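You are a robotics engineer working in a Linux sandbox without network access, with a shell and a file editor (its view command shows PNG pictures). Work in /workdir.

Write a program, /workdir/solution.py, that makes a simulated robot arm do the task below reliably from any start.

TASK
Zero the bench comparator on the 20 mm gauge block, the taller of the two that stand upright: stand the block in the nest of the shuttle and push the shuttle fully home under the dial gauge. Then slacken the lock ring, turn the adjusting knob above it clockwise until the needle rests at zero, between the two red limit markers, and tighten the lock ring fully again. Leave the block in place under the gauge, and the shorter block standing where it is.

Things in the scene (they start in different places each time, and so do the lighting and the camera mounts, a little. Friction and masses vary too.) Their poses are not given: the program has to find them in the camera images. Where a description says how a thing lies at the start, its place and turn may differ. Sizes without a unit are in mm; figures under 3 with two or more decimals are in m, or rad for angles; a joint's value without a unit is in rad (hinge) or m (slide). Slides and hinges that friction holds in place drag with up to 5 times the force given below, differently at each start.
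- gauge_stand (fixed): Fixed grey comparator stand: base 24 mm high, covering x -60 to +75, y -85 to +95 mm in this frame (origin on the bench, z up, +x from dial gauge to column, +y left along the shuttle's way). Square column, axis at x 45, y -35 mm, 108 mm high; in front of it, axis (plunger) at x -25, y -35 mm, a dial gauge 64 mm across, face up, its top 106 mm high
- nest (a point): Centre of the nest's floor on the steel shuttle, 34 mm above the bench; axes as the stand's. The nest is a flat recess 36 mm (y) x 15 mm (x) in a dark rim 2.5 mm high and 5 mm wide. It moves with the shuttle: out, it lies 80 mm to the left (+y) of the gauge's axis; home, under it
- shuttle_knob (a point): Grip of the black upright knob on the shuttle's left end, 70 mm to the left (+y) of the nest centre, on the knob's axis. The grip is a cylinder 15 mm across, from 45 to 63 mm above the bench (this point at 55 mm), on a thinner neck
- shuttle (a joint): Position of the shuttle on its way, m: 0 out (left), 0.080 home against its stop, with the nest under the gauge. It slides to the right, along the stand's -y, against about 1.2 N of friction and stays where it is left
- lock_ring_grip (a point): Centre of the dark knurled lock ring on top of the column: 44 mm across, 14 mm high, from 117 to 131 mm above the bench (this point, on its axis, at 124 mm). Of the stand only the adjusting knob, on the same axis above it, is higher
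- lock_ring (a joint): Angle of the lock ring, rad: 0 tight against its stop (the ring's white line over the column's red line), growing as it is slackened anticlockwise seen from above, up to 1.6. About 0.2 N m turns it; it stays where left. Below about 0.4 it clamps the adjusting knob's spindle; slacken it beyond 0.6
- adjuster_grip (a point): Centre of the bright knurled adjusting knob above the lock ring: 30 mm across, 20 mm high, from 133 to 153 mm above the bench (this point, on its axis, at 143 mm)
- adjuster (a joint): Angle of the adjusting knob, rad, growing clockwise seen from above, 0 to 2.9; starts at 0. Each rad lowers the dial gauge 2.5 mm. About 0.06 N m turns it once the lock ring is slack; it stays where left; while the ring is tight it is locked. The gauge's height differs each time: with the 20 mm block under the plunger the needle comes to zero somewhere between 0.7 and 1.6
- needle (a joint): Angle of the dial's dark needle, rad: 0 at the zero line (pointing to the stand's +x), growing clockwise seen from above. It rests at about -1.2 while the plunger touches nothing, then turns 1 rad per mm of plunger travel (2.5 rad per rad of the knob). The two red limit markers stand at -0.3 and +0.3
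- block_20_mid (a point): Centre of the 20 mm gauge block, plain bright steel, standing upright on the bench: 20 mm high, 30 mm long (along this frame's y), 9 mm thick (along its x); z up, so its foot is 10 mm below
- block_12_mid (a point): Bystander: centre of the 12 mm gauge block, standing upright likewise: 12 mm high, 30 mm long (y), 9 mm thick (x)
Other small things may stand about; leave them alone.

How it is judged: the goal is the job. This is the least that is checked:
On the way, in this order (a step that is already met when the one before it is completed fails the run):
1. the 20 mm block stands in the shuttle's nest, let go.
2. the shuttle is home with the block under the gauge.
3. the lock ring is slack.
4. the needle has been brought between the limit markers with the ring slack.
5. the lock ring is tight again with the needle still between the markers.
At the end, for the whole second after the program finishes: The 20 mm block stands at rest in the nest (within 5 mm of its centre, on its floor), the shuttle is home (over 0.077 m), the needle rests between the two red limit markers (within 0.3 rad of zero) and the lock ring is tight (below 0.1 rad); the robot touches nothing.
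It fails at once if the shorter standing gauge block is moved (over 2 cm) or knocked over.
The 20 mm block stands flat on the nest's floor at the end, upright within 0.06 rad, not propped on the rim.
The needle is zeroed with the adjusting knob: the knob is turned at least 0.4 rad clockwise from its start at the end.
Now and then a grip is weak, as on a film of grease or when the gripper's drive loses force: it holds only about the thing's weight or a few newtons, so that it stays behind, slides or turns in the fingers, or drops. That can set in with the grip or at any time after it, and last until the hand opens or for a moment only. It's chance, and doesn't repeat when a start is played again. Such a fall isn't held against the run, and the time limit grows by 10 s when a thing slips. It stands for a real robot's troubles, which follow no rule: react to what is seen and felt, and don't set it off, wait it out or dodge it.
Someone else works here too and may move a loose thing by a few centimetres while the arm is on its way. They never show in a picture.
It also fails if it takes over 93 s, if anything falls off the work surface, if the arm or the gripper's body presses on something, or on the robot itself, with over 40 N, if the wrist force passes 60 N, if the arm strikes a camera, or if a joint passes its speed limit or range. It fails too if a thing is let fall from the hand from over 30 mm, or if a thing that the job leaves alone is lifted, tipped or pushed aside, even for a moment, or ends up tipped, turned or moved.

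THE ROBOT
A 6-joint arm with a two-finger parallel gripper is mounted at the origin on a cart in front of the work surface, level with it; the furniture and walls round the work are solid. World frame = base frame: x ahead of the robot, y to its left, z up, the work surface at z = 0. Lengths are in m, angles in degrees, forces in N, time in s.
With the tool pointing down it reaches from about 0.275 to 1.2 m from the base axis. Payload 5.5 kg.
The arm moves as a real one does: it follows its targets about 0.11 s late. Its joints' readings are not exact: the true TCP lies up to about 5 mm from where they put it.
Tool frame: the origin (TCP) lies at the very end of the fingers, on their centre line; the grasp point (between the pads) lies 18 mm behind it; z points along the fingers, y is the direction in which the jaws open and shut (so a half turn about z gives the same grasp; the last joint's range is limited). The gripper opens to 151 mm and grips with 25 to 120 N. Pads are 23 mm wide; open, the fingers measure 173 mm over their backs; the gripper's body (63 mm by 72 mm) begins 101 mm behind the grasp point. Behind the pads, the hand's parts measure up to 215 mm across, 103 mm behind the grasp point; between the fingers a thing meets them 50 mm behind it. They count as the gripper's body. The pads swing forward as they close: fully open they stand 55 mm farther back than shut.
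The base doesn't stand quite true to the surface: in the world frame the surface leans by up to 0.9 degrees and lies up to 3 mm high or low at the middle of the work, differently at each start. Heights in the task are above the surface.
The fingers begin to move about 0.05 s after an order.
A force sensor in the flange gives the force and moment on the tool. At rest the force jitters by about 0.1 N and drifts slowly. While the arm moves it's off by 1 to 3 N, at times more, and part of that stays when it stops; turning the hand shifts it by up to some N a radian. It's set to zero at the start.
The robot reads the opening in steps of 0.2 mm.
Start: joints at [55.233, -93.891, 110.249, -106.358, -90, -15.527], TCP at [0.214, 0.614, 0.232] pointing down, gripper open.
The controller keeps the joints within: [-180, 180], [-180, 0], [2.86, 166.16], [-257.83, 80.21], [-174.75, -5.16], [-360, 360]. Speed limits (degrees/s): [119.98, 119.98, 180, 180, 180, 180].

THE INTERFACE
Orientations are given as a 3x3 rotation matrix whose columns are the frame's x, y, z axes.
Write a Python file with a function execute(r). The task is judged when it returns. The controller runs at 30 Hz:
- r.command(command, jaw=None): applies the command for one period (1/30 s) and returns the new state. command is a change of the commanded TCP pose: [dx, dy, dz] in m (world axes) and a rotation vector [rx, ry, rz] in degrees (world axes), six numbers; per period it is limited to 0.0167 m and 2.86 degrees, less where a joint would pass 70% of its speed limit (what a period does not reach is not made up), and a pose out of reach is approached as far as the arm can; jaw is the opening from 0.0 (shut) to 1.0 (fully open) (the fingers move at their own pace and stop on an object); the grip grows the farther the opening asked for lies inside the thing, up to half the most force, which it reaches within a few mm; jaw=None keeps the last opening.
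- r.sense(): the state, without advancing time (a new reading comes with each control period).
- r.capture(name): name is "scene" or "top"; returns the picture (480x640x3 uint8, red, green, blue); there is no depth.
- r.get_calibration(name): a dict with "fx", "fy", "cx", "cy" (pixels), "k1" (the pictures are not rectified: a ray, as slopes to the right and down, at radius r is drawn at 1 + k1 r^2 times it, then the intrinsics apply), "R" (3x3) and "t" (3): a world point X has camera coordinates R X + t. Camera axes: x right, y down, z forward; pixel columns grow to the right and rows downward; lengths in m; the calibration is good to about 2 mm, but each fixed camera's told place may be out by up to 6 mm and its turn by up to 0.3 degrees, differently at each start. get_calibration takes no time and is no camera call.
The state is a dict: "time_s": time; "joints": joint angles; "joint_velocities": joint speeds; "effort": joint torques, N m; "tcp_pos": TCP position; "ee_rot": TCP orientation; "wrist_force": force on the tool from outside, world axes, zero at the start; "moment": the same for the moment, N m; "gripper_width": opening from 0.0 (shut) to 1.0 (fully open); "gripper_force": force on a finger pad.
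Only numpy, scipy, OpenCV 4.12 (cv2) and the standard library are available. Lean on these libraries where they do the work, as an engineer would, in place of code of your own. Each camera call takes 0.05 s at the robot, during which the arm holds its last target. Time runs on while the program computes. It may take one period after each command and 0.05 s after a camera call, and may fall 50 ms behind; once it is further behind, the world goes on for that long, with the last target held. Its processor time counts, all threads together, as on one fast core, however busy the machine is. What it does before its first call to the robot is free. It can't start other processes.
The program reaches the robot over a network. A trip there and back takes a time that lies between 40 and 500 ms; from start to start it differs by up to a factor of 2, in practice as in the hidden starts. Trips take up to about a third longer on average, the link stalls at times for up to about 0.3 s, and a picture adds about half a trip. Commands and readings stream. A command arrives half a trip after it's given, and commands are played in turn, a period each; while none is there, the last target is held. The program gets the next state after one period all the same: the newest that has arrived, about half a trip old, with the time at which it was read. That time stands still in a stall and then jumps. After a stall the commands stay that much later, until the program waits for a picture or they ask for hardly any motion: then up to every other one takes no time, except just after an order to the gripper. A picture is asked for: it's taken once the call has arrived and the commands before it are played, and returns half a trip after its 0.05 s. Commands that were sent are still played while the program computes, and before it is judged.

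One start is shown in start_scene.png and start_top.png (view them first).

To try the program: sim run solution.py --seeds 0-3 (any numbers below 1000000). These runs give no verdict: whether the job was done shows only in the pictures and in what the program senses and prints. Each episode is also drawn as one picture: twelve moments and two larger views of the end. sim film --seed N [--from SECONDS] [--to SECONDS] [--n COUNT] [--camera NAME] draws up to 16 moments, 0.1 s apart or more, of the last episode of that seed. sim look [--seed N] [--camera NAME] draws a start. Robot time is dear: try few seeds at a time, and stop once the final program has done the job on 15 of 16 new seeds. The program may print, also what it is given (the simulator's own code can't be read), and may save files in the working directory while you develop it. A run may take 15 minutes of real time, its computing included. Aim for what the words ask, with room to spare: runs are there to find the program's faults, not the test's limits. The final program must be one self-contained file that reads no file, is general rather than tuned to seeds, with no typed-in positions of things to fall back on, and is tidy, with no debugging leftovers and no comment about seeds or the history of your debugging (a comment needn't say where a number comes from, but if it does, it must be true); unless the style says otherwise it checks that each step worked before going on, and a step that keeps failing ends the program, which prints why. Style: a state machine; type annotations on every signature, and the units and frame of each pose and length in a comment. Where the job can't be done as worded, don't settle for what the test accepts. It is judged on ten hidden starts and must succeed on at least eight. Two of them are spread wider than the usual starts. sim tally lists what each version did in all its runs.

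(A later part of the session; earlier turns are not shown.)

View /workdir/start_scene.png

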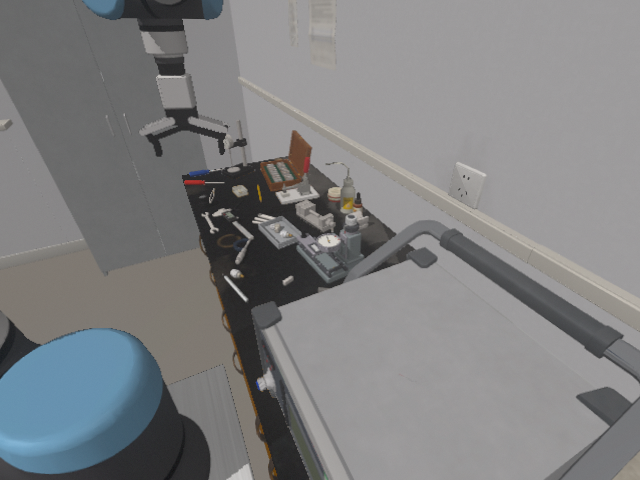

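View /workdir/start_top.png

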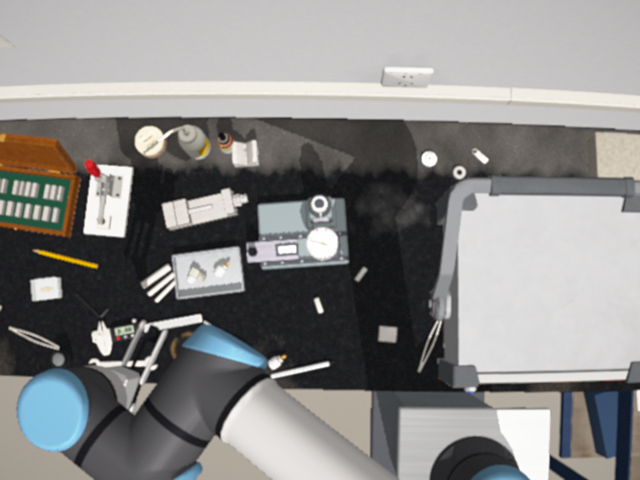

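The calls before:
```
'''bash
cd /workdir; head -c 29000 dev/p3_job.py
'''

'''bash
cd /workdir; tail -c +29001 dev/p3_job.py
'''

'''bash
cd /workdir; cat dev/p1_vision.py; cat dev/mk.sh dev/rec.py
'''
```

```text
class State(Enum):
    """The steps of the job; the Job method of the same name carries each one out."""

    SURVEY = auto()
    TOUCH_BENCH = auto()
    TOUCH_KNOB = auto()
    LOOK_AT_BLOCKS = auto()
    TEST_BLOCK = auto()
    PICK = auto()
    MOVE_OUT = auto()
    CARRY = auto()
    SEAT = auto()
    FIND_AGAIN = auto()
    STAND_UP = auto()
    SECURE_RING = auto()
    PUSH_HOME = auto()
    SLACKEN = auto()
    ADJUST = auto()
    TIGHTEN = auto()
    INSPECT = auto()
    DONE = auto()


MOST_VISITS = {state: 4 for state in State} | {
    State.TEST_BLOCK: 8, State.FIND_AGAIN: 6, State.SECURE_RING: 6, State.ADJUST: 9, State.TIGHTEN: 6}


class Job:
    """The state machine: each state's method does one step, checks it and returns the next state."""

    stand: Stand
    blocks: list[Block]  # the one in work first
    clutter: list[Block]  # look-alikes that were there from the start
    grasp: Grasp  # for the block in work
    bench_points: Array  # m, camera frame
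    bench_room: Array  # m of bare mat round each of them
    felt_at: Array  # m, camera frame: where the bench's height was felt
    lost_at: Array  # m, camera frame: where the hand last held the block

    def __init__(self, robot: Any) -> None:
        self.robot = robot
        self.arm = Arm(robot)
        self.calibration = robot.get_calibration("top")
        self.visits = dict.fromkeys(State, 0)
        self.shift = np.zeros(3)  # m, from the camera frame to the world frame
        self.felt_for: Block | None = None  # the block, if any, beside which alone the bench was felt
        self.other_seen = False  # whether the second block showed in the last picture
        self.seated = False  # whether the block stands in the nest
        self.ring = 0.0  # rad, as last seen or left
        self.ring_closed_at = 0.0  # s
        self.needle = NEEDLE_REST  # rad, as last seen
        self.knob = 0.0  # rad, turned so far
        self.gain = 1.5  # rad of needle per rad of knob; measured again at every turn
        self.inspected = False  # whether the needle was seen at zero after locking

    def run(self) -> None:
        """Runs the states in turn until the job is done or one of them keeps failing."""
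        state = State.SURVEY
        while state is not State.DONE:
            self.visits[state] += 1
            if self.visits[state] > MOST_VISITS[state]:
                raise StepFailed(f"{state.name} was tried {MOST_VISITS[state]} times without getting the job done")
            self.say(state.name)
            if hasattr(self.robot,'mark'): self.robot.mark(state.name) #DBG
            state = getattr(self, state.name.lower())()
        self.say("DONE")

    def say(self, text: str) -> None:
        """Prints a line of the log."""
        print(f"{self.arm.time:5.1f} s  {text}")

    # Getting about and looking.

    def above(self, point: Array, height: float, opening: float = 0.0) -> Array:
        """The TCP (m, world) that puts the fingertips `height` (m) above the bench at a camera-frame point."""
        return np.r_[point[:2], height - pad_setback(opening)] + self.shift

    def raised(self, hand: Array, height: float) -> Array:
        """The hand pose with its TCP at least `height` (m) above the bench."""
        return np.r_[hand[:2], max(hand[2], height + self.shift[2]), hand[3:]]

    def withdrawn(self, hand: Array, height: float) -> Array:
        """The hand pose raised to `height` (m) by backing off along the fingers, at most 6 cm sideways."""
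        high, fingers = self.raised(hand, height), orientation(hand)[:, 2]
        aside = fingers[:2] * (high[2] - hand[2]) / fingers[2]
        high[:2] += aside * min(1.0, 0.06 / (np.linalg.norm(aside) + 1e-9))
        return high

    def obstacles(self, *blocks: Block) -> list[Obstacle]:
        """The furniture, the parts of the stand and the given blocks."""
        stand, level = self.stand, self.shift[2]

        def at(local: Array) -> Array:
            return stand.dial + self.shift + turn_z(stand.yaw) @ (np.r_[local[:2], 0.0] - DIAL)

        base = np.array(BASE_CORNERS)
        shuttle = stand.nest + self.shift
        along = direction(stand.yaw + np.pi / 2)
        return [*FURNITURE,
                Obstacle(at(base.mean(0)), stand.yaw, tuple(np.ptp(base, axis=0) / 2), level + 0.028),
                Obstacle(at(DIAL), 0.0, (0.0, 0.0), level + 0.107, 0.033),
                Obstacle(at((DIAL + KNOB_TOP) / 2), stand.yaw, (0.035, 0.018), level + 0.108),
                Obstacle(at(KNOB_TOP), 0.0, (0.0, 0.0), level + KNOB_TOP[2], 0.032),
                Obstacle(shuttle + 0.03 * along, stand.yaw, (0.02, 0.054), level + 0.037),
                Obstacle(shuttle + 0.07 * along, 0.0, (0.0, 0.0), level + 0.063, SHUTTLE_KNOB_WIDTH / 2),
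                *(Obstacle(b.top + self.shift, b.yaw, (BLOCK_THICKNESS / 2, BLOCK_LENGTH / 2), level + BLOCK_HEIGHT)
                  for b in blocks)]

    def way_is_free(self, start: Array, end: Array) -> bool:
        """Whether the straight way between two hand poses leaves room, or at least leads out of a tight place."""
        obstacles = self.obstacles()
        gaps = [clearance(hand, obstacles) for hand in np.linspace(start, end, 10)]
        return min(gaps) > max(0.004, min(ROOM, gaps[0] - 0.001))

    def route(self, goal: Array, lowest: float = CLEAR_HEIGHT) -> list[Array]:
        """Hand poses up, across and down to `goal`, at the first height from `lowest` (m) up that leaves room."""
        for height in (lowest, CLEAR_HEIGHT, 0.21, 0.25):
            start, end = self.withdrawn(self.arm.target, height), self.withdrawn(goal, height)
            if self.way_is_free(start, end):
                break
        return [start, end, goal]

    def roomy_above(self, hand: Array) -> Array:
        """The hand pose, raised as far as it takes to have room."""
        options = [self.raised(hand, height) for height in np.arange(CLEAR_HEIGHT, 0.27, 0.02)]
        return max(options, key=lambda option: min(clearance(option, FURNITURE), ROOM + 0.002))

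    def leave_column(self) -> None:
        """Lifts the open fingers straight off the ring or the knob."""
        self.arm.move(self.raised(self.arm.target, OVER_KNOB_HEIGHT), blend=4)

    def picture(self) -> Picture:
        """A new picture from the top camera."""
        return Picture(self.robot.capture("top"), self.calibration)

    def blocks_near(self, point: Array, heading: float) -> list[Block]:
        """The blocks in view with the hand leaning out of the way of a camera-frame point, jaws at `heading` (rad)."""
        arm = self.arm
        spot = self.above(point + [0.06, -0.06, 0.0], CLEAR_HEIGHT + 0.01)
        spot[:2] = min(spot[0], 0.66), max(spot[1], 0.18)  # off the wall and the furniture
        goal = pose(spot, heading, BLOCK_THICKNESS + BLOCK_GAP, lean_towards(-np.pi / 2, 0.27))
        arm.move(*self.route(self.roomy_above(goal)))
        arm.hold(2)
        picture = self.picture()
        # A finger link can pass for a block, so whatever is in line with the hand is left out.
        hand = arm.target[:3] - self.shift - np.arange(0.04, 0.3, 0.02)[:, None] * arm.rotation[:, 2]
        return [b for b in find_blocks(picture, self.stand)
                if min(np.linalg.norm(picture.at_height(b.top, p[2]) - p) for p in hand) > 0.05]

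    def read_stand(self) -> None:
        """Reads the needle and the ring with the hand above the knob, leaning right so that the dial shows."""
        arm, stand = self.arm, self.stand
        lean = float(np.clip(0.22 + 0.8 * (stand.dial[1] - 0.18), 0.22, 0.38))
        for more_lean, more_height in ((0.0, 0.0), (0.1, 0.04), (0.15, 0.1)):
            goal = pose(self.above(stand.knob_top, CLEAR_HEIGHT + 0.005 + more_height), ALONG_WALL, arm.opening,
                        lean_towards(-np.pi / 2, lean + more_lean))
            arm.move(*self.route(self.roomy_above(goal)))
            arm.hold(2)
            picture = self.picture()
            needle, ring = read_needle(picture, stand), read_ring(picture, stand)
            if needle is not None:
                self.needle, self.ring = needle, self.ring if ring is None else ring
                self.say(f"needle {needle:+.2f} rad, ring " + ("hidden" if ring is None else f"{ring:.2f} rad"))
                return
        raise StepFailed("the needle cannot be read")

    def bare_spots(self, near: list[Block], keep_off: list[Block]) -> Array:
        """Points of the bench (m, camera frame), 2 cm apart: first those with room that are close to all of `near`."""
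        points, room = self.bench_points[::10, ::10].reshape(-1, 3), self.bench_room[::10, ::10].ravel()

        def distances(blocks: list[Block]) -> Array:
            return np.array([np.linalg.norm((points - b.top)[:, :2], axis=1) for b in blocks])

        crowding = np.clip(0.07 - distances(keep_off).min(0), 0, None) + np.clip(0.045 - room, 0, None)
        return points[np.argsort(distances(near).max(0) + 20 * crowding)]

    def room_for(self, hand: Array, other: Block) -> float:
        """Clearance (m) on the way down to a hand pose, from obstacles, the `other` block and things on the bench."""
        outline = hand_outline(hand) - self.shift
        cells = (outline[outline[:, 2] < 0.03, :2] - self.bench_points[0, 0, :2]) / PLAN_STEP
        things = ndimage.map_coordinates(self.bench_room, cells.T, order=1).min(initial=1.0)
        obstacles = self.obstacles(other)
        way_down = np.linspace(self.withdrawn(hand, CLEAR_HEIGHT), hand, 6)
        return min(things + 0.002, *(clearance(h, obstacles) for h in way_down))

    def choose_grasp(self, block: Block, other: Block) -> Grasp:
        """The plain grasp if there is room for it, else the one with the most room."""
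        options = [Grasp(nearest_heading(block.yaw + lengthwise * np.pi / 2, ALONG_WALL), lengthwise, lean)
                   for lengthwise in (False, True) for lean in (0.0, -0.3, 0.3, -0.55, 0.55)]

        def merit(grasp: Grasp) -> float:
            room = self.room_for(grasp.hand(self.above(block.top, GRIP_HEIGHT)), other)
            return min(room, 0.01) + 0.004 * grasp.plain - 0.003 * abs(grasp.lean)

        return options[0] if block.floor > 0.0 or merit(options[0]) >= 0.01 else max(options, key=merit)

    def column_has_room(self, heading: float, opening: float, gap: float) -> bool:
        """Whether a hand at the column stays `gap` (m) off the furniture with its jaws at `heading` (rad)."""
        return clearance(pose(self.above(self.stand.knob_top, 0.15), heading, opening), FURNITURE) > gap

    # Finding things.

    def survey(self) -> State:
        """Finds the stand and the two standing blocks; the one that leaves the hand more room is tested first."""
        picture = self.picture()
        stand = find_stand(picture)
        found = [] if stand is None else find_blocks(picture, stand)
        least_score = 0.89 if self.visits[State.SURVEY] < 3 else 0.8
        self.blocks = [b for b in found if not b.lying and b.score > least_score][:2]
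        if stand is None or len(self.blocks) < 2:
            self.say("the stand is not recognised" if stand is None else "fewer than two standing blocks are in view")
            self.arm.move(self.arm.changed(np.cross(UP, self.arm.position) * 0.08))  # swings the arm further aside
            self.arm.settle()
            return State.SURVEY
        self.stand, self.clutter = stand, [b for b in found if b not in self.blocks]
        self.bench_points, self.bench_room = free_space(picture, self.blocks)
        rooms = [self.room_for(Grasp(block.yaw).hand(self.above(block.top, GRIP_HEIGHT)), other)
                 for block, other in (self.blocks, self.blocks[::-1])]
        if rooms[1] > rooms[0]:
            self.blocks.reverse()
        return State.TOUCH_BENCH

    def feeling_pose(self, near: list[Block]) -> Array:
        """The shut hand's pose 1 cm above the bare spot nearest to the given blocks."""
        for spot in self.bare_spots(near, self.blocks)[:80]:
            hand = pose(self.above(spot, 0.010), ALONG_WALL + 0.6, 0.0)
            if self.room_for(hand, self.blocks[0]) > 0.022:
                return hand
        raise StepFailed("there is no bare spot at which to feel the bench")

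    def touch_bench(self) -> State:
        """Feels the bench's height near both blocks or, if they are too far apart for that, near the one in work."""
        arm = self.arm
        goal = self.feeling_pose(self.blocks)
        if any(np.linalg.norm((goal[:3] - self.shift - b.top)[:2]) > LEVEL_RANGE - 0.02 for b in self.blocks):
            goal, self.felt_for = self.feeling_pose(self.blocks[:1]), self.blocks[0]
        arm.move(*self.route(goal))
        arm.settle()
        contact = arm.creep(-UP, 0.022, 0.0009, arm.touching)
        if contact is None:
            raise StepFailed("no bench was felt under the hand")
        self.shift[2] = contact[2]
        self.felt_at = contact - self.shift
        return State.TEST_BLOCK if self.visits[State.TOUCH_KNOB] else State.TOUCH_KNOB

    def touch_knob(self) -> State:
        """Feels the (locked) adjusting knob along two jaw headings, which ties the camera frame to the world."""
        arm = self.arm
        axes, offsets = [], []
        second = (ALONG_WALL + 0.8, 0.052)
        if not self.column_has_room(*second, 0.012):
            second = (ALONG_WALL + 0.5, 0.045)
        for heading, opening in ((ALONG_WALL, 0.070), second):
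            goal = pose(self.above(self.stand.knob_top, KNOB_HEIGHT + 0.003, KNOB_WIDTH), heading, opening)
            if axes:
                arm.move(goal)
            else:
                arm.move(*self.route(self.raised(goal, OVER_KNOB_HEIGHT)))
                arm.move(goal, speed=0.08, blend=4)
            offset = arm.feel_across(KNOB_WIDTH)
            if offset is None:
                raise StepFailed("the adjusting knob was not felt between the fingers")
            axes.append(direction(heading)[:2])
            offsets.append(axes[-1] @ self.shift[:2] + offset)
            self.shift[:2] = np.linalg.lstsq(np.array(axes), np.array(offsets), rcond=None)[0]
        print('DBG shift', (self.shift*1e3).round(1))
        self.leave_column()
        return State.SECURE_RING

    def look_at_blocks(self) -> State:
        """Finds the blocks again just before reaching for one, since it may have been moved."""
        first = self.blocks[0]
        found = [b for b in self.blocks_near(first.top, nearest_heading(first.yaw, ALONG_WALL))
                 if not b.lying and b.apart_from(self.clutter)]
        gaps = np.array([[np.linalg.norm(new.top - old.top) for new in found] for old in self.blocks])
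        seen = {i: found[j] for i, j in zip(*optimize.linear_sum_assignment(np.minimum(gaps, 0.08)))
                if gaps[i, j] < 0.08}
        print('DBG moved', {int(i):(((b.top-self.blocks[i].top)*1e3).round(1),round(b.score,2)) for i,b in seen.items()})
        self.blocks = [seen.get(i, old) for i, old in enumerate(self.blocks)]
        self.other_seen = 1 in seen
        if 0 in seen:
            return State.TEST_BLOCK
        self.say("the block is not in view")
        return self.try_other_block()

    def try_other_block(self) -> State:
        """Turns to the other block, looking first unless it has just been seen."""
        self.blocks.reverse()
        seen, self.other_seen = self.other_seen, False
        return State.TEST_BLOCK if seen else State.LOOK_AT_BLOCKS

    # The block.

    def straddle(self) -> bool:
        """Lowers the open fingers on both sides of the block's top; False if they land on something."""
        arm, block = self.arm, self.blocks[0]
        self.grasp = self.choose_grasp(*self.blocks)
        print('DBG grasp', self.grasp, self.room_for(self.grasp.hand(self.above(block.top, GRIP_HEIGHT)), self.blocks[1]))
        over = self.grasp.hand(self.above(block.top, block.floor + BLOCK_HEIGHT + 0.003))
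        arm.move(*self.route(over, CARRY_HEIGHT))
        arm.settle()
        if arm.creep(-UP, 0.0055, 0.0012, arm.touching) is None:
            return True
        self.say("a finger landed on something")
        return False

    def test_block(self) -> State:
        """Pinches above the shorter block's top: only the taller one is there to be felt."""
        arm = self.arm
        too_far = np.linalg.norm((self.blocks[0].top - self.felt_at)[:2]) > LEVEL_RANGE
        if too_far and self.felt_for is not self.blocks[0]:
            return State.TOUCH_BENCH
        if not self.straddle():
            return State.LOOK_AT_BLOCKS
        goal = self.grasp.hand(self.above(self.blocks[0].top, TEST_HEIGHT))
        arm.move(goal, speed=0.05, blend=3)
        tall = arm.pinch(self.grasp.width)
        arm.set_jaws(goal[6])
        return State.PICK if tall else self.try_other_block()

    def pick(self) -> State:
        """Grips the straddled block low down."""
        arm, block = self.arm, self.blocks[0]
        goal = self.grasp.hand(self.above(block.top, block.floor + GRIP_HEIGHT))
        if block.floor == 0.0:
            arm.move(goal, speed=0.06, blend=3)
        elif arm.creep(-UP, arm.target[2] - goal[2], 0.0012, arm.touching) is not None:
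            raise StepFailed("the block has fallen over on the stand")
        self.lost_at = block.top
        present = arm.pinch(self.grasp.width)
        if arm.pad_force >= FIRM_GRIP:
            return State.CARRY if self.grasp.plain else State.MOVE_OUT
        self.say("the grip is weak" if present else "there is nothing between the fingers")
        arm.set_jaws(goal[6])
        return State.PICK if present else State.FIND_AGAIN

    def set_down(self, hand_over: Callable[[Array], Array]) -> State:
        """Lets the held block go on open bench; `hand_over` gives the pose 8 mm above it for a camera-frame point."""
        arm, other = self.arm, self.blocks[1]
        opening = arm.opening + BLOCK_GAP
        for spot in self.bare_spots(self.blocks[:1], [other])[:80]:
            goal = hand_over(spot)
            picking = [Grasp(heading).hand(self.above(spot, GRIP_HEIGHT)) for heading in (0.0, np.pi / 2)]
            if all(self.room_for(hand, other) > ROOM for hand in (np.r_[goal[:6], opening], *picking)):
                break
        else:
            raise StepFailed("there is no room to set the block down")
        if not arm.move(*self.route(goal, CARRY_HEIGHT), speed=0.3, stop=arm.empty):
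            return self.block_lost()
        rest = arm.tare()
        arm.creep(-UP, 0.013, 0.0015, lambda: arm.pushing(rest, -UP, 2.0) or arm.empty())
        print('DBG setdown', (arm.position-goal[:3])*1e3, arm.state['gripper_force'])
        arm.set_jaws(opening, 0.05)
        arm.move(arm.changed(0.03 * UP), speed=0.2, blend=4)
        self.lost_at = spot
        return State.FIND_AGAIN

    def move_out(self) -> State:
        """Takes a block that stood too cramped for the plain grasp to open bench."""
        return self.set_down(lambda spot: self.grasp.hand(self.above(spot, GRIP_HEIGHT + 0.008), self.arm.opening))

    def carry(self) -> State:
        """Takes the block to above the nest, low and round the front of the stand where there is room."""
        arm, stand = self.arm, self.stand
        over = pose(self.above(stand.nest, CARRY_HEIGHT), nearest_heading(stand.yaw, arm.heading), arm.opening)
        across = direction(stand.yaw)
        start, front = self.raised(arm.target, CARRY_HEIGHT), np.r_[over[:3] - 0.09 * across, over[3:]]
        corner = np.r_[start[:3] - max((start - front)[:3] @ across + 0.01, 0.0) * across, start[3:]]
        if self.blocks[0].floor > 0.0:
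            way_in = [start]
        elif self.way_is_free(start, corner) and self.way_is_free(corner, front):
            way_in = [start, corner, front]
        else:
            way_in = self.route(front, CARRY_HEIGHT)
        if not arm.move(*way_in, over, speed=0.3, stop=arm.empty):
            return self.block_lost()
        arm.arrive(arm.empty)
        return self.block_lost() if arm.empty() else State.SEAT

    def block_lost(self) -> State:
        """Notes where the block left the fingers."""
        self.say("the block has slipped from the fingers")
        self.lost_at = self.arm.position - self.shift
        self.arm.hold(4)
        return State.FIND_AGAIN

    def block_in_nest(self) -> Block:
        """The block taken to stand in the nest or on its rim."""
        return Block(self.stand.nest, self.stand.yaw, 0.0, floor=NEST[2] + 0.003)

    def seat(self) -> State:
        """Sets the block down. It is on the nest's floor if, lifted a hair, it can feel the rim beside it."""
        arm, stand = self.arm, self.stand
        across, along = direction(stand.yaw), direction(stand.yaw + np.pi / 2)
        rest = arm.tare()

        def blocked(way: Array) -> Callable[[], bool]:
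            return lambda: arm.pushing(rest, way, 3.0) or arm.empty()

        floor = self.above(stand.nest, NEST[2] + GRIP_HEIGHT)
        contact = arm.creep(-UP, arm.target[2] - floor[2] - 0.007, 0.003, blocked(-UP))
        rim = np.inf  # m, world: the TCP's height with the block on the rim
        for x, y in ((0, 0), (0, 1), (0, -1), (1, 0), (-1, 0), (1, 1), (-1, 1), (1, -1), (-1, -1)):
            if (x, y) != (0, 0):
                arm.move(pose(np.r_[floor[:2], rim + 0.001] + 0.004 * (x * across + y * along), *arm.target[5:]),
                         speed=0.05, blend=3)
                arm.arrive()
                contact = None
            if contact is None:
                contact = arm.creep(-UP, 0.017, 0.0013, blocked(-UP))
            if arm.empty():
                return self.block_lost()
            if contact is None:
                raise StepFailed("no nest was felt under the block")
            if contact[2] > floor[2] + 0.008:
                self.say("the block has slid down in the fingers")
                arm.set_jaws(BLOCK_THICKNESS + BLOCK_GAP, 0.06)
                self.blocks[0], self.grasp = self.block_in_nest(), Grasp(arm.heading)
                return State.PICK
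            print('DBG floor', x, y, ((contact - floor)[2]*1e3).round(2))
            arm.move(arm.changed(UP * (contact[2] + 0.0008 - arm.target[2])), blend=2)
            if contact[2] > rim - 0.0012:
                continue
            wall = arm.creep(across, 2 * NEST_PLAY + 0.002, 0.0016, blocked(across))
            print('DBG wall', None if wall is None else ((wall - floor) @ across * 1e3).round(2))
            if arm.empty():
                return self.block_lost()
            if wall is not None:
                middle = np.r_[(wall - (NEST_PLAY + 0.0003) * across)[:2], contact[2] + 0.0003]
                arm.move(pose(middle, arm.heading, arm.opening), speed=0.05, blend=3)
                arm.hold(3)
                arm.set_jaws(BLOCK_THICKNESS + BLOCK_GAP, 0.06)
                if self.blocks[0].floor == 0.0:  # gripped at a known height, it tells the bench's height here
                    self.shift[2] += np.clip(contact[2] - floor[2], -0.004, 0.004)
                self.seated = True
                return State.SECURE_RING
            self.say("the block stands on the rim")
            rim = contact[2]
        raise StepFailed("the block does not go into the nest")

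    def find_again(self) -> State:
        """Looks for the block on the bench where it left the hand, or else feels for it in the nest."""
        stand, others = self.stand, [self.blocks[1], *self.clutter]
        from_nest = np.linalg.norm((self.lost_at - stand.nest)[:2])
        for aside in (0.0, 0.07):
            found = [b for b in self.blocks_near(self.lost_at + [aside, -aside, 0.0], ALONG_WALL)
                     if np.linalg.norm((b.top - self.lost_at)[:2]) < 0.2 and b.apart_from(others)]
            if found or from_nest < 0.01:
                break
        print('DBG dropped', found, self.lost_at)
        if found:
            self.blocks[0] = found[0]
        elif from_nest < 0.03:
            self.blocks[0] = self.block_in_nest()
        else:
            raise StepFailed("the block is not to be seen on the bench")
        if self.blocks[0].lying:
            return State.STAND_UP
        return State.PICK if self.straddle() else State.FIND_AGAIN

    def stand_up(self) -> State:
        """Grips a lying block by its ends with the hand leaning one way, and sets it down leaning the other way."""
        arm, (block, other) = self.arm, self.blocks
        first_lean, last_lean = np.radians(25), np.radians(57)

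        def gripping(side: float) -> Array:
            point = self.above(block.top + 0.002 * direction(side), 0.0015 + PAD_WIDTH / 2 * np.sin(first_lean))
            hand = pose(point, nearest_heading(side + np.pi / 2, ALONG_WALL), BLOCK_LENGTH + BLOCK_GAP,
                        lean_towards(side, first_lean))
            hand[:3] += orientation(hand)[:, 2] * pad_setback(BLOCK_LENGTH)
            return hand

        # The side leant towards comes up. Room allowing, that is the side away from where the block came down.
        side = max((block.yaw, block.yaw + np.pi), key=lambda h: (
            min(self.room_for(gripping(h), other), 0.008), (block.top - self.lost_at) @ direction(h)))
        grip = gripping(side)
        if self.room_for(grip, other) < 0.0:
            raise StepFailed("the block has fallen over where the hand has no room")
        arm.move(*self.route(np.r_[grip[:3] + 0.008 * UP, grip[3:]]))
        arm.settle()
        contact = arm.creep(-UP, 0.008, 0.0012, arm.touching)
        self.lost_at = block.top
        if (contact is not None and contact[2] > grip[2] + 0.003) or not arm.pinch(BLOCK_LENGTH):
            arm.set_jaws(grip[6])
            return State.FIND_AGAIN
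        # It is turned so that the wrist ends up on the left, where the arm has room to come low.
        heading = grip[5] + (np.pi / 2 - side) % (2 * np.pi) - np.pi
        return self.set_down(lambda spot: pose(self.above(spot, 0.017), heading, arm.opening,
                                               lean_towards(np.pi / 2, last_lean)))

    # The stand.

    def twist(self, width: float, height: float, angle: float, limit: float) -> bool:
        """Grips the ring or the knob and turns it by `angle` (rad, anticlockwise); True if it met a stop.

        `width` (m) is its diameter, `height` (m) that of the fingertips above the bench, `limit` (N m) the torque
        that counts as a stop.
        """
        arm = self.arm
        opening = width + 0.012
        # Near the wall the turn is made in several short bites.
        bites = next((n for n in (1, 2) if self.column_has_room(ALONG_WALL + angle / n / 2, opening, 0.005)), 3)
        goal = pose(self.above(self.stand.knob_top, height, width), ALONG_WALL - angle / bites / 2, opening)
        arm.move(*self.route(self.raised(goal, OVER_KNOB_HEIGHT)))
        for _ in range(bites):
            arm.move(goal, speed=0.2, blend=4)
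            arm.settle()
            rest = arm.wrench[5]

            def stopped() -> bool:
                self.tq.append(np.sign(angle) * (rest - arm.wrench[5])) #DBG
                return np.sign(angle) * (rest - arm.wrench[5]) > limit

            self.tq=[] #DBG
            arm.set_jaws(width - 0.005, 0.1)
            if arm.move(arm.changed(turn=angle / bites), spin=1.0, blend=5, stop=stopped):
                arm.arrive(stopped)
            met_stop = stopped()
            print('DBG twist', round(angle,2), bites, np.round(np.percentile(self.tq,[50,100]),2), round(arm.state['gripper_force']))
            arm.set_jaws(opening)
            if met_stop:
                return True
        return False

    def close_ring(self) -> bool:
        """Turns the ring clockwise, somewhat farther than it should need; True if it was felt to meet its stop."""
        tight = self.twist(RING_WIDTH, RING_HEIGHT, -min(self.ring + 0.3, 1.6), RING_STOP_TORQUE)
        self.leave_column()
        if tight:
            self.ring, self.ring_closed_at = 0.0, self.arm.time
        else:
            self.say("the ring's stop was not felt")
        return tight

    def secure_ring(self) -> State:
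        """Takes up what the ring has crept, so that the gauge is still clamped when the block goes under it."""
        self.ring = min(0.15 + 0.014 * (self.arm.time - self.ring_closed_at), 1.2)  # in case its line is hidden
        self.read_stand()
        if self.ring > 0.15 and not self.close_ring():
            return State.SECURE_RING
        return State.PUSH_HOME if self.seated else State.LOOK_AT_BLOCKS

    def push_home(self) -> State:
        """Pushes the shuttle's knob with the back of a finger until the stop is felt where it should be."""
        arm, stand = self.arm, self.stand
        heading = stand.yaw - np.pi / 2
        way = direction(heading)
        behind = -way * (SHUTTLE_KNOB[1] - NEST[1] + SHUTTLE_KNOB_WIDTH / 2 + FINGER_THICKNESS)
        home = self.above(stand.dial + behind, PUSH_HEIGHT)
```

```text
        arm.move(*self.route(pose(self.above(stand.nest + behind - 0.009 * way, PUSH_HEIGHT), heading, 0.0)))
        rest = arm.tare()

        def blocked() -> bool:
            return arm.pushing(rest, way, 11.0)

        if arm.move(pose(home - 0.005 * way, heading, 0.0), speed=0.06, stop=blocked):
            arm.arrive(blocked)
        contact = arm.creep(way, 0.010, 0.0015, blocked)
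        print('DBG home', None if contact is None else (contact - home) @ way * 1e3)
        arm.move(arm.changed(-0.008 * way), blend=3)
        if contact is not None and abs((contact - home) @ way) < 0.003:
            return State.SLACKEN
        self.say("the shuttle's stop was not felt at its home")
        return State.PUSH_HOME

    def slacken(self) -> State:
        """Turns the ring open and checks its line."""
        turn = SLACK_ANGLE - max(self.ring, 0.2)
        self.twist(RING_WIDTH, RING_HEIGHT, turn, RING_STOP_TORQUE)
        self.ring = SLACK_ANGLE
        self.read_stand()
        return State.ADJUST if self.ring > 0.72 else State.SLACKEN

    def adjust(self) -> State:
        """Turns the knob by a step that cannot carry the needle past the markers, or to zero once it has moved."""
        before = self.needle
        on_block = before > NEEDLE_REST + 0.08
        turn = -before / self.gain if on_block else 0.8 if self.knob == 0.0 else 0.58
        if self.knob + turn > 3.5:
            raise StepFailed("the needle does not come to zero within the knob's range")
        locked = self.twist(KNOB_WIDTH, KNOB_HEIGHT, -turn, KNOB_STOP_TORQUE)
        self.read_stand()
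        if locked:
            self.say("the knob does not turn")
            return State.SLACKEN
        self.knob += turn
        gain = (self.needle - before) / turn
        print('DBG gain', on_block, gain, self.knob)
        if on_block and gain > 1.0:  # less than that is a slipping grip
            self.gain = gain
        return State.TIGHTEN if abs(self.needle) < NEEDLE_TOLERANCE else State.ADJUST

    def tighten(self) -> State:
        """Locks the ring; the job ends here once the needle has been inspected, or if there is no time to."""
        tight = self.close_ring()
        return State.DONE if tight and (self.inspected or self.arm.time > TIME_LIMIT - 12) else State.INSPECT

    def inspect(self) -> State:
        """Checks that locking has left the needle at zero; the ring, creeping meanwhile, is then nipped up again."""
        self.read_stand()
        if abs(self.needle) > 2 * NEEDLE_TOLERANCE:
            self.inspected = False
            return State.SLACKEN
        self.inspected = self.ring < 0.2
        return State.TIGHTEN


def execute(r: Any) -> None:
    """Does the job; prints why if it has to give up."""
    try:
        Job(r).run()
    except StepFailed as failure:
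        print(f"Stopped: {failure}")
```

```text
def turn_z(angle: float) -> Array:
    """Matrix of a turn by `angle` (rad) about the vertical."""
    c, s = np.cos(angle), np.sin(angle)
    return np.array([[c, -s, 0.0], [s, c, 0.0], [0.0, 0.0, 1.0]])


def grid(half_x: float, half_y: float, step: float) -> tuple[Array, Array]:
    """Flat x and y (m) of a grid centred on zero."""
    x, y = np.meshgrid(np.arange(-half_x, half_x + step / 2, step), np.arange(-half_y, half_y + step / 2, step))
    return x.ravel(), y.ravel()


def inside(distance: Array) -> Array:
    """How much of a blurred pixel a shape covers at a signed distance (m, negative inside) from its edge."""
    return 0.5 - 0.5 * np.tanh(distance / 0.002)


def box(x: Array, y: Array, half_x: float, half_y: float) -> Array:
    """Blurred picture of a centred rectangle; all lengths in m."""
    return inside(np.abs(x) - half_x) * inside(np.abs(y) - half_y)


def correlation(a: Array, b: Array) -> Array:
    """Normalised correlation along the last axis."""
    a = a - a.mean(-1, keepdims=True)
    b = b - b.mean(-1, keepdims=True)
    return (a * b).sum(-1) / np.sqrt((a * a).sum(-1) * (b * b).sum(-1) + 1e-9)


class Picture:
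    """A picture from the top camera that is read at points in space (m, camera frame)."""

    def __init__(self, rgb: Array, calibration: dict[str, Any]) -> None:
        self.rgb = rgb.astype(np.float32)
        self.grey = self.rgb.mean(2)
        self.cal = calibration

    def pixels(self, points: Array) -> Array:
        """Column and row at which the points are drawn."""
        c = self.cal
        local = points @ np.asarray(c["R"]).T + c["t"]
        slope = local[..., :2] / local[..., 2:]
        slope = slope * (1 + c["k1"] * (slope ** 2).sum(-1, keepdims=True))
        return slope * [c["fx"], c["fy"]] + [c["cx"], c["cy"]]

    def read(self, points: Array, layer: Array | None = None) -> Array:
        """Grey level (or `layer`, an image of the same size) at the points."""
        uv = self.pixels(points)
        image = self.grey if layer is None else layer
        return ndimage.map_coordinates(image, [uv[..., 1], uv[..., 0]], order=1, mode="nearest")

    def plan(self, height: float) -> tuple[Array, Array]:
        """The points of a level grid at `height` (m) over the search area, and their grey levels."""
        x, y = np.meshgrid(*(np.arange(low, high, PLAN_STEP) for low, high in SEARCH_AREA), indexing="ij")
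        points = np.stack([x, y, np.full_like(x, height)], -1)
        uv = self.pixels(points).astype(np.float32)
        return points, cv2.remap(self.grey, uv, None, cv2.INTER_LINEAR)

    def at_height(self, point: Array, height: float) -> Array:
        """The point at `height` (m) on the line of sight through `point`."""
        eye = -np.asarray(self.cal["R"]).T @ self.cal["t"]
        return eye + (point - eye) * (height - eye[2]) / (point[2] - eye[2])


@dataclass
class Pattern:
    """A level patch of expected brightness: offsets (m, the thing's own axes) and a value for each."""

    offsets: Array
    values: Array

    @staticmethod
    def draw(half_x: float, half_y: float, shade: Callable[[Array, Array], Array], step: float = 0.001) -> Pattern:
        """Samples `shade` every `step` (m) over a centred rectangle of these half sizes (m)."""
        x, y = grid(half_x, half_y, step)
        return Pattern(np.c_[x, y, np.zeros_like(x)], shade(x, y))

    def score(self, picture: Picture, centre: Array, yaw: float, layer: Array | None = None) -> Array:
        """Correlation with the picture for one centre (m, camera frame) or many, at `yaw` (rad)."""
        points = centre[..., None, :] + self.offsets @ turn_z(yaw).T
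        return correlation(picture.read(points, layer), self.values)

    def fit(self, picture: Picture, centre: Array, yaw: float, reach: float = 0.004, turn: bool = False,
            layer: Array | None = None) -> tuple[Array, float, float]:
        """Best centre (m, camera frame), yaw (rad) and correlation within about `reach` (m) of a guess."""
        x, y = grid(reach, reach, 0.002)
        guesses = centre + np.c_[x, y, np.zeros_like(x)]
        start = guesses[self.score(picture, guesses, yaw, layer).argmax()]

        def placed(p: Array) -> tuple[Array, float]:
            return start + [p[0] * 0.001, p[1] * 0.001, 0.0], yaw + (p[2] * 0.04 if turn else 0.0)

        n = 3 if turn else 2
        best = optimize.minimize(lambda p: -self.score(picture, *placed(p), layer), np.zeros(n), method="Nelder-Mead",
                                 options={"initial_simplex": np.eye(n + 1, n, -1), "xatol": 0.05, "fatol": 1e-3})
        return *placed(best.x), -float(best.fun)


def shade_nest(x: Array, y: Array) -> Array:
    """The bright floor in its dark rim; x, y in m from the nest's centre, stand axes."""
    return box(x, y, 0.0075, 0.018) + 0.8 * (1 - box(x, y, 0.0125, 0.023)) * inside(-y - 0.024)


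def shade_shuttle(x: Array, y: Array) -> Array:
    """The empty shuttle between its dark rails; x, y in m from the nest's centre, stand axes."""
    return shade_nest(x, y) * box(x, y - 0.029, 0.020, 0.053) * (1 - inside(np.hypot(x, y - 0.070) - 0.009))


NEST_PATTERN = Pattern.draw(0.015, 0.023, shade_nest)
DIAL_PATTERN = Pattern.draw(0.036, 0.036, lambda x, y: inside(np.hypot(x, y) - 0.031), 0.003)
HUB_PATTERN = Pattern.draw(0.008, 0.008, lambda x, y: inside(np.hypot(x, y) - 0.0025))
KNOB_PATTERN = Pattern.draw(0.013, 0.013, lambda x, y: inside(np.abs(np.hypot(x, y) - 0.012) - 0.0035))
SHUTTLE_KNOB_PATTERN = Pattern.draw(0.011, 0.011, lambda x, y: 1 - inside(np.hypot(x, y) - 0.0078))
STANDING_PATTERN = Pattern.draw(0.017, 0.025, lambda x, y: box(x, y, BLOCK_THICKNESS / 2, BLOCK_LENGTH / 2))
LYING_PATTERN = Pattern.draw(0.017, 0.025, lambda x, y: box(x, y, BLOCK_HEIGHT / 2, BLOCK_LENGTH / 2))


@dataclass
class Stand:
    """The stand as the top camera sees it: points in m (camera frame), yaw of its +x in rad."""

    nest: Array
    dial: Array
    knob_top: Array
    yaw: float

    def distance(self, points: Array) -> Array:
        """Level distance (m) of camera-frame points from the base and the shuttle."""
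        local = ((points - self.dial) @ turn_z(self.yaw) + DIAL)[..., :2]
        return np.min([np.linalg.norm(local - np.clip(local, *corners), axis=-1)
                       for corners in (BASE_CORNERS, SHUTTLE_CORNERS)], axis=0)


def find_hub(picture: Picture, near: Array) -> tuple[Array, float]:
    """The needle's yellow hub (m, camera frame) near a guess, and its correlation."""
    yellow = picture.rgb[..., :2].mean(2) - picture.rgb[..., 2]
    hub, _, score = HUB_PATTERN.fit(picture, near, 0.0, layer=yellow)
    return hub, score


def find_stand(picture: Picture) -> Stand | None:
    """Finds the empty shuttle with the dial beside it, then fits the nest, the dial and the knob singly."""
    points, plan = picture.plan(NEST[2])
    x, y = np.mgrid[-43:44, -43:44] * PLAN_STEP  # m from the nest, world axes
    candidates = []
    for yaw in np.radians(np.arange(-60, 61, 5)):
        u, v = x * np.cos(yaw) + y * np.sin(yaw), y * np.cos(yaw) - x * np.sin(yaw)
        mask = (np.abs(u) < 0.024) & (v > -0.023) & (v < 0.082)
        shade = shade_shuttle(u, v)
        response = cv2.filter2D(plan, -1, ((shade - shade[mask].mean()) * mask).astype(np.float32))
        pattern = Pattern(np.c_[u[mask], v[mask], 0 * u[mask]], shade[mask])
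        for _ in range(3):
            i, j = np.unravel_index(response.argmax(), response.shape)
            response[max(i - 15, 0):i + 15, max(j - 15, 0):j + 15] = 0
            dial = points[i, j] + turn_z(yaw) @ (DIAL - NEST)
            score = pattern.score(picture, points[i, j], yaw) + 0.5 * DIAL_PATTERN.score(picture, dial, yaw)
            candidates.append((score, yaw, points[i, j]))
    _, yaw, nest = max(candidates, key=lambda c: c[0])
    nest, _, nest_score = NEST_PATTERN.fit(picture, nest + [0.0, 0.0, 0.001], yaw)
    nest[2] = NEST[2]
    dial, _, _ = DIAL_PATTERN.fit(picture, nest + turn_z(yaw) @ (DIAL - NEST + [0.0, 0.008, 0.0]), yaw, reach=0.016)
    dial, hub_score = find_hub(picture, dial)
    grip, _, _ = SHUTTLE_KNOB_PATTERN.fit(picture, nest + turn_z(yaw) @ (SHUTTLE_KNOB - NEST), yaw, reach=0.006)
    yaw = float(np.arctan2(dial[0] - grip[0], grip[1] - dial[1]))
    expected = dial + turn_z(yaw) @ (KNOB_TOP - DIAL)
    knob, _, knob_score = KNOB_PATTERN.fit(picture, expected, yaw)
    print('DBG', np.round([nest_score,hub_score,knob_score,yaw],3), (turn_z(-yaw)@(knob-expected)*1e3).round(1), (turn_z(-yaw)@(dial-nest)*1e3).round(1),(turn_z(-yaw)@(grip-nest)*1e3).round(1))
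    if min(nest_score, hub_score, knob_score) < 0.4 or np.linalg.norm(knob - expected) > 0.007:
        return None
    return Stand(nest, dial, knob, yaw)


def read_needle(picture: Picture, stand: Stand) -> float | None:
    """The needle's angle (rad, clockwise from the zero line), or None if the dial can't be read."""
    hub, hub_score = find_hub(picture, stand.dial)
    angles = np.arange(-1.55, 1.4, 0.01)  # short of half a turn, so that the needle's tail stays out
    radii = np.arange(0.007, 0.0241, 0.001)
    way = np.c_[np.cos(stand.yaw - angles), np.sin(stand.yaw - angles), 0 * angles]
    side = np.c_[-way[:, 1], way[:, 0], 0 * angles] * 0.0035
    line = hub + radii[:, None, None] * way
    beside = np.minimum(picture.read(line + side), picture.read(line - side))
    darkness = np.mean((beside - picture.read(line)) / (beside + 1.0), axis=0)
    best = darkness.argmax()
    rival = darkness[np.abs(angles - angles[best]) > 0.35].max()
    print('DBG needle', round(hub_score,2), darkness[best].round(3), rival.round(3), angles[best].round(2))
    if hub_score < 0.5 or darkness[best] < max(0.015, 2 * rival):
        return None
    weight = np.clip(darkness - 0.5 * darkness[best], 0, None)
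    return float(angles @ weight / weight.sum())


def read_ring(picture: Picture, stand: Stand) -> float | None:
    """The lock ring's angle (rad, anticlockwise from tight) by its white line, or None if it can't be read."""
    centre = np.r_[stand.knob_top[:2], RING_TOP]
    angles = np.arange(-0.3, 1.3, 0.01)
    radii = np.arange(0.018, 0.0211, 0.001)

    def brightness(shift: float) -> Array:
        heading = stand.yaw + np.pi + angles + shift
        return picture.read(centre + radii[:, None, None] * np.c_[np.cos(heading), np.sin(heading), 0 * angles])

    line = brightness(0.0)
    contrast = np.mean(1 - np.maximum(brightness(-0.22), brightness(0.22)) / (line + 1.0), axis=0)
    print('DBG ring', contrast.max().round(2), contrast[np.abs(angles-angles[contrast.argmax()])>.3].max().round(2), angles[contrast.argmax()].round(2))
    if contrast.max() < 0.2:
        return None
    weight = np.clip(contrast - 0.5 * contrast.max(), 0, None) * (np.abs(angles - angles[contrast.argmax()]) < 0.2)
    return float(angles @ weight / weight.sum())


@dataclass(eq=False)
class Block:
    """A block seen from above."""

    top: Array  # m, camera frame: the middle of its upper face
    yaw: float  # rad, camera frame: heading across its length
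    score: float  # correlation with the pattern
    lying: bool = False
    floor: float = 0.0  # m above the bench: what it stands on

    def apart_from(self, others: list[Block]) -> bool:
        """Whether this is none of the `others`, going by place."""
        return all(np.linalg.norm((self.top - other.top)[:2]) > 0.012 for other in others)


def find_blocks(picture: Picture, stand: Stand) -> list[Block]:
    """Lone bright faces of 30 x 9 mm (standing) or 30 x 20 mm (lying) on the bench, best match first."""
    points, plan = picture.plan(0.016)
    bench = cv2.medianBlur(np.clip(plan, 0, 255).astype(np.uint8), 31).astype(np.float32)
    bright = (plan > 1.5 * bench + 20) & (stand.distance(points) > 0.004)
    count, labels, stats, _ = cv2.connectedComponentsWithStats(bright.astype(np.uint8))
    layer = np.sqrt(picture.grey)  # tempers shadow edges
    blocks = []
    for label in range(1, count):
        if not 35 <= stats[label, cv2.CC_STAT_AREA] <= 300:
            continue
        blob = points[labels == label]
        centre = blob.mean(0)
        if not all(low < value < high for value, (low, high) in zip(centre, BLOCK_AREA)):
            continue
        across = np.linalg.eigh(np.cov(blob[:, :2].T))[1][:, 0]
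        yaw = np.arctan2(across[1], across[0])
        lying = bool(LYING_PATTERN.score(picture, centre, yaw, layer)
                     > STANDING_PATTERN.score(picture, centre, yaw, layer))
        pattern = LYING_PATTERN if lying else STANDING_PATTERN
        centre = picture.at_height(centre, 0.007) if lying else centre
        block = Block(*pattern.fit(picture, centre, yaw, 0.002, True, layer), lying)
        if block.score > 0.75:
            blocks.append(block)
    return sorted(blocks, key=lambda b: -b.score)


def free_space(picture: Picture, blocks: list[Block]) -> tuple[Array, Array]:
    """Grid points on the bench (m, camera frame) and their distances (m) to anything but bare mat and `blocks`."""
    points, plan = picture.plan(0.016)
    distances = np.min([np.linalg.norm(points - b.top, axis=-1) for b in blocks], axis=0)
    mat = np.median(plan[distances < 0.04])
    bare = np.pad((plan < 1.5 * mat + 35) | (distances < 0.021), 1).astype(np.uint8)
    room = cv2.distanceTransform(bare, cv2.DIST_L2, 5)[1:-1, 1:-1] * PLAN_STEP
    return points, room


cd /workdir; cat dev/p0_head.py dev/p1_vision.py dev/p2_arm.py dev/p2b_room.py dev/p3_job.py > dev/full.py; cat dev/full.py dev/rec.py > dev/x.py

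import pickle, traceback, os
class Rec:
    def __init__(s,r): s.r=r; s.log=[]; s.pics=[]; s.marks=[]; s.cal={n:r.get_calibration(n) for n in('top','scene')}
    def sense(s): return s.r.sense()
    def get_calibration(s,n): return s.cal[n]
    def command(s,c,jaw=None):
        st=s.r.command(c,jaw); s.log.append((np.array(c),jaw,st)); return st
    def capture(s,n):
        p=s.r.capture(n); s.pics.append((n,len(s.log),p)); return p
    def mark(s,m): s.marks.append((m,len(s.log)))
_ex=execute
def execute(r):
    rec=Rec(r)
    try: _ex(rec)
    except Exception: traceback.print_exc(); print(traceback.format_exc())
    finally:
        k=len(os.listdir('/workdir/data')); print('saved',k)
        pickle.dump(dict(log=rec.log,pics=rec.pics,marks=rec.marks,cal=rec.cal),open(f'/workdir/data/r{k}.pkl','wb'))
```

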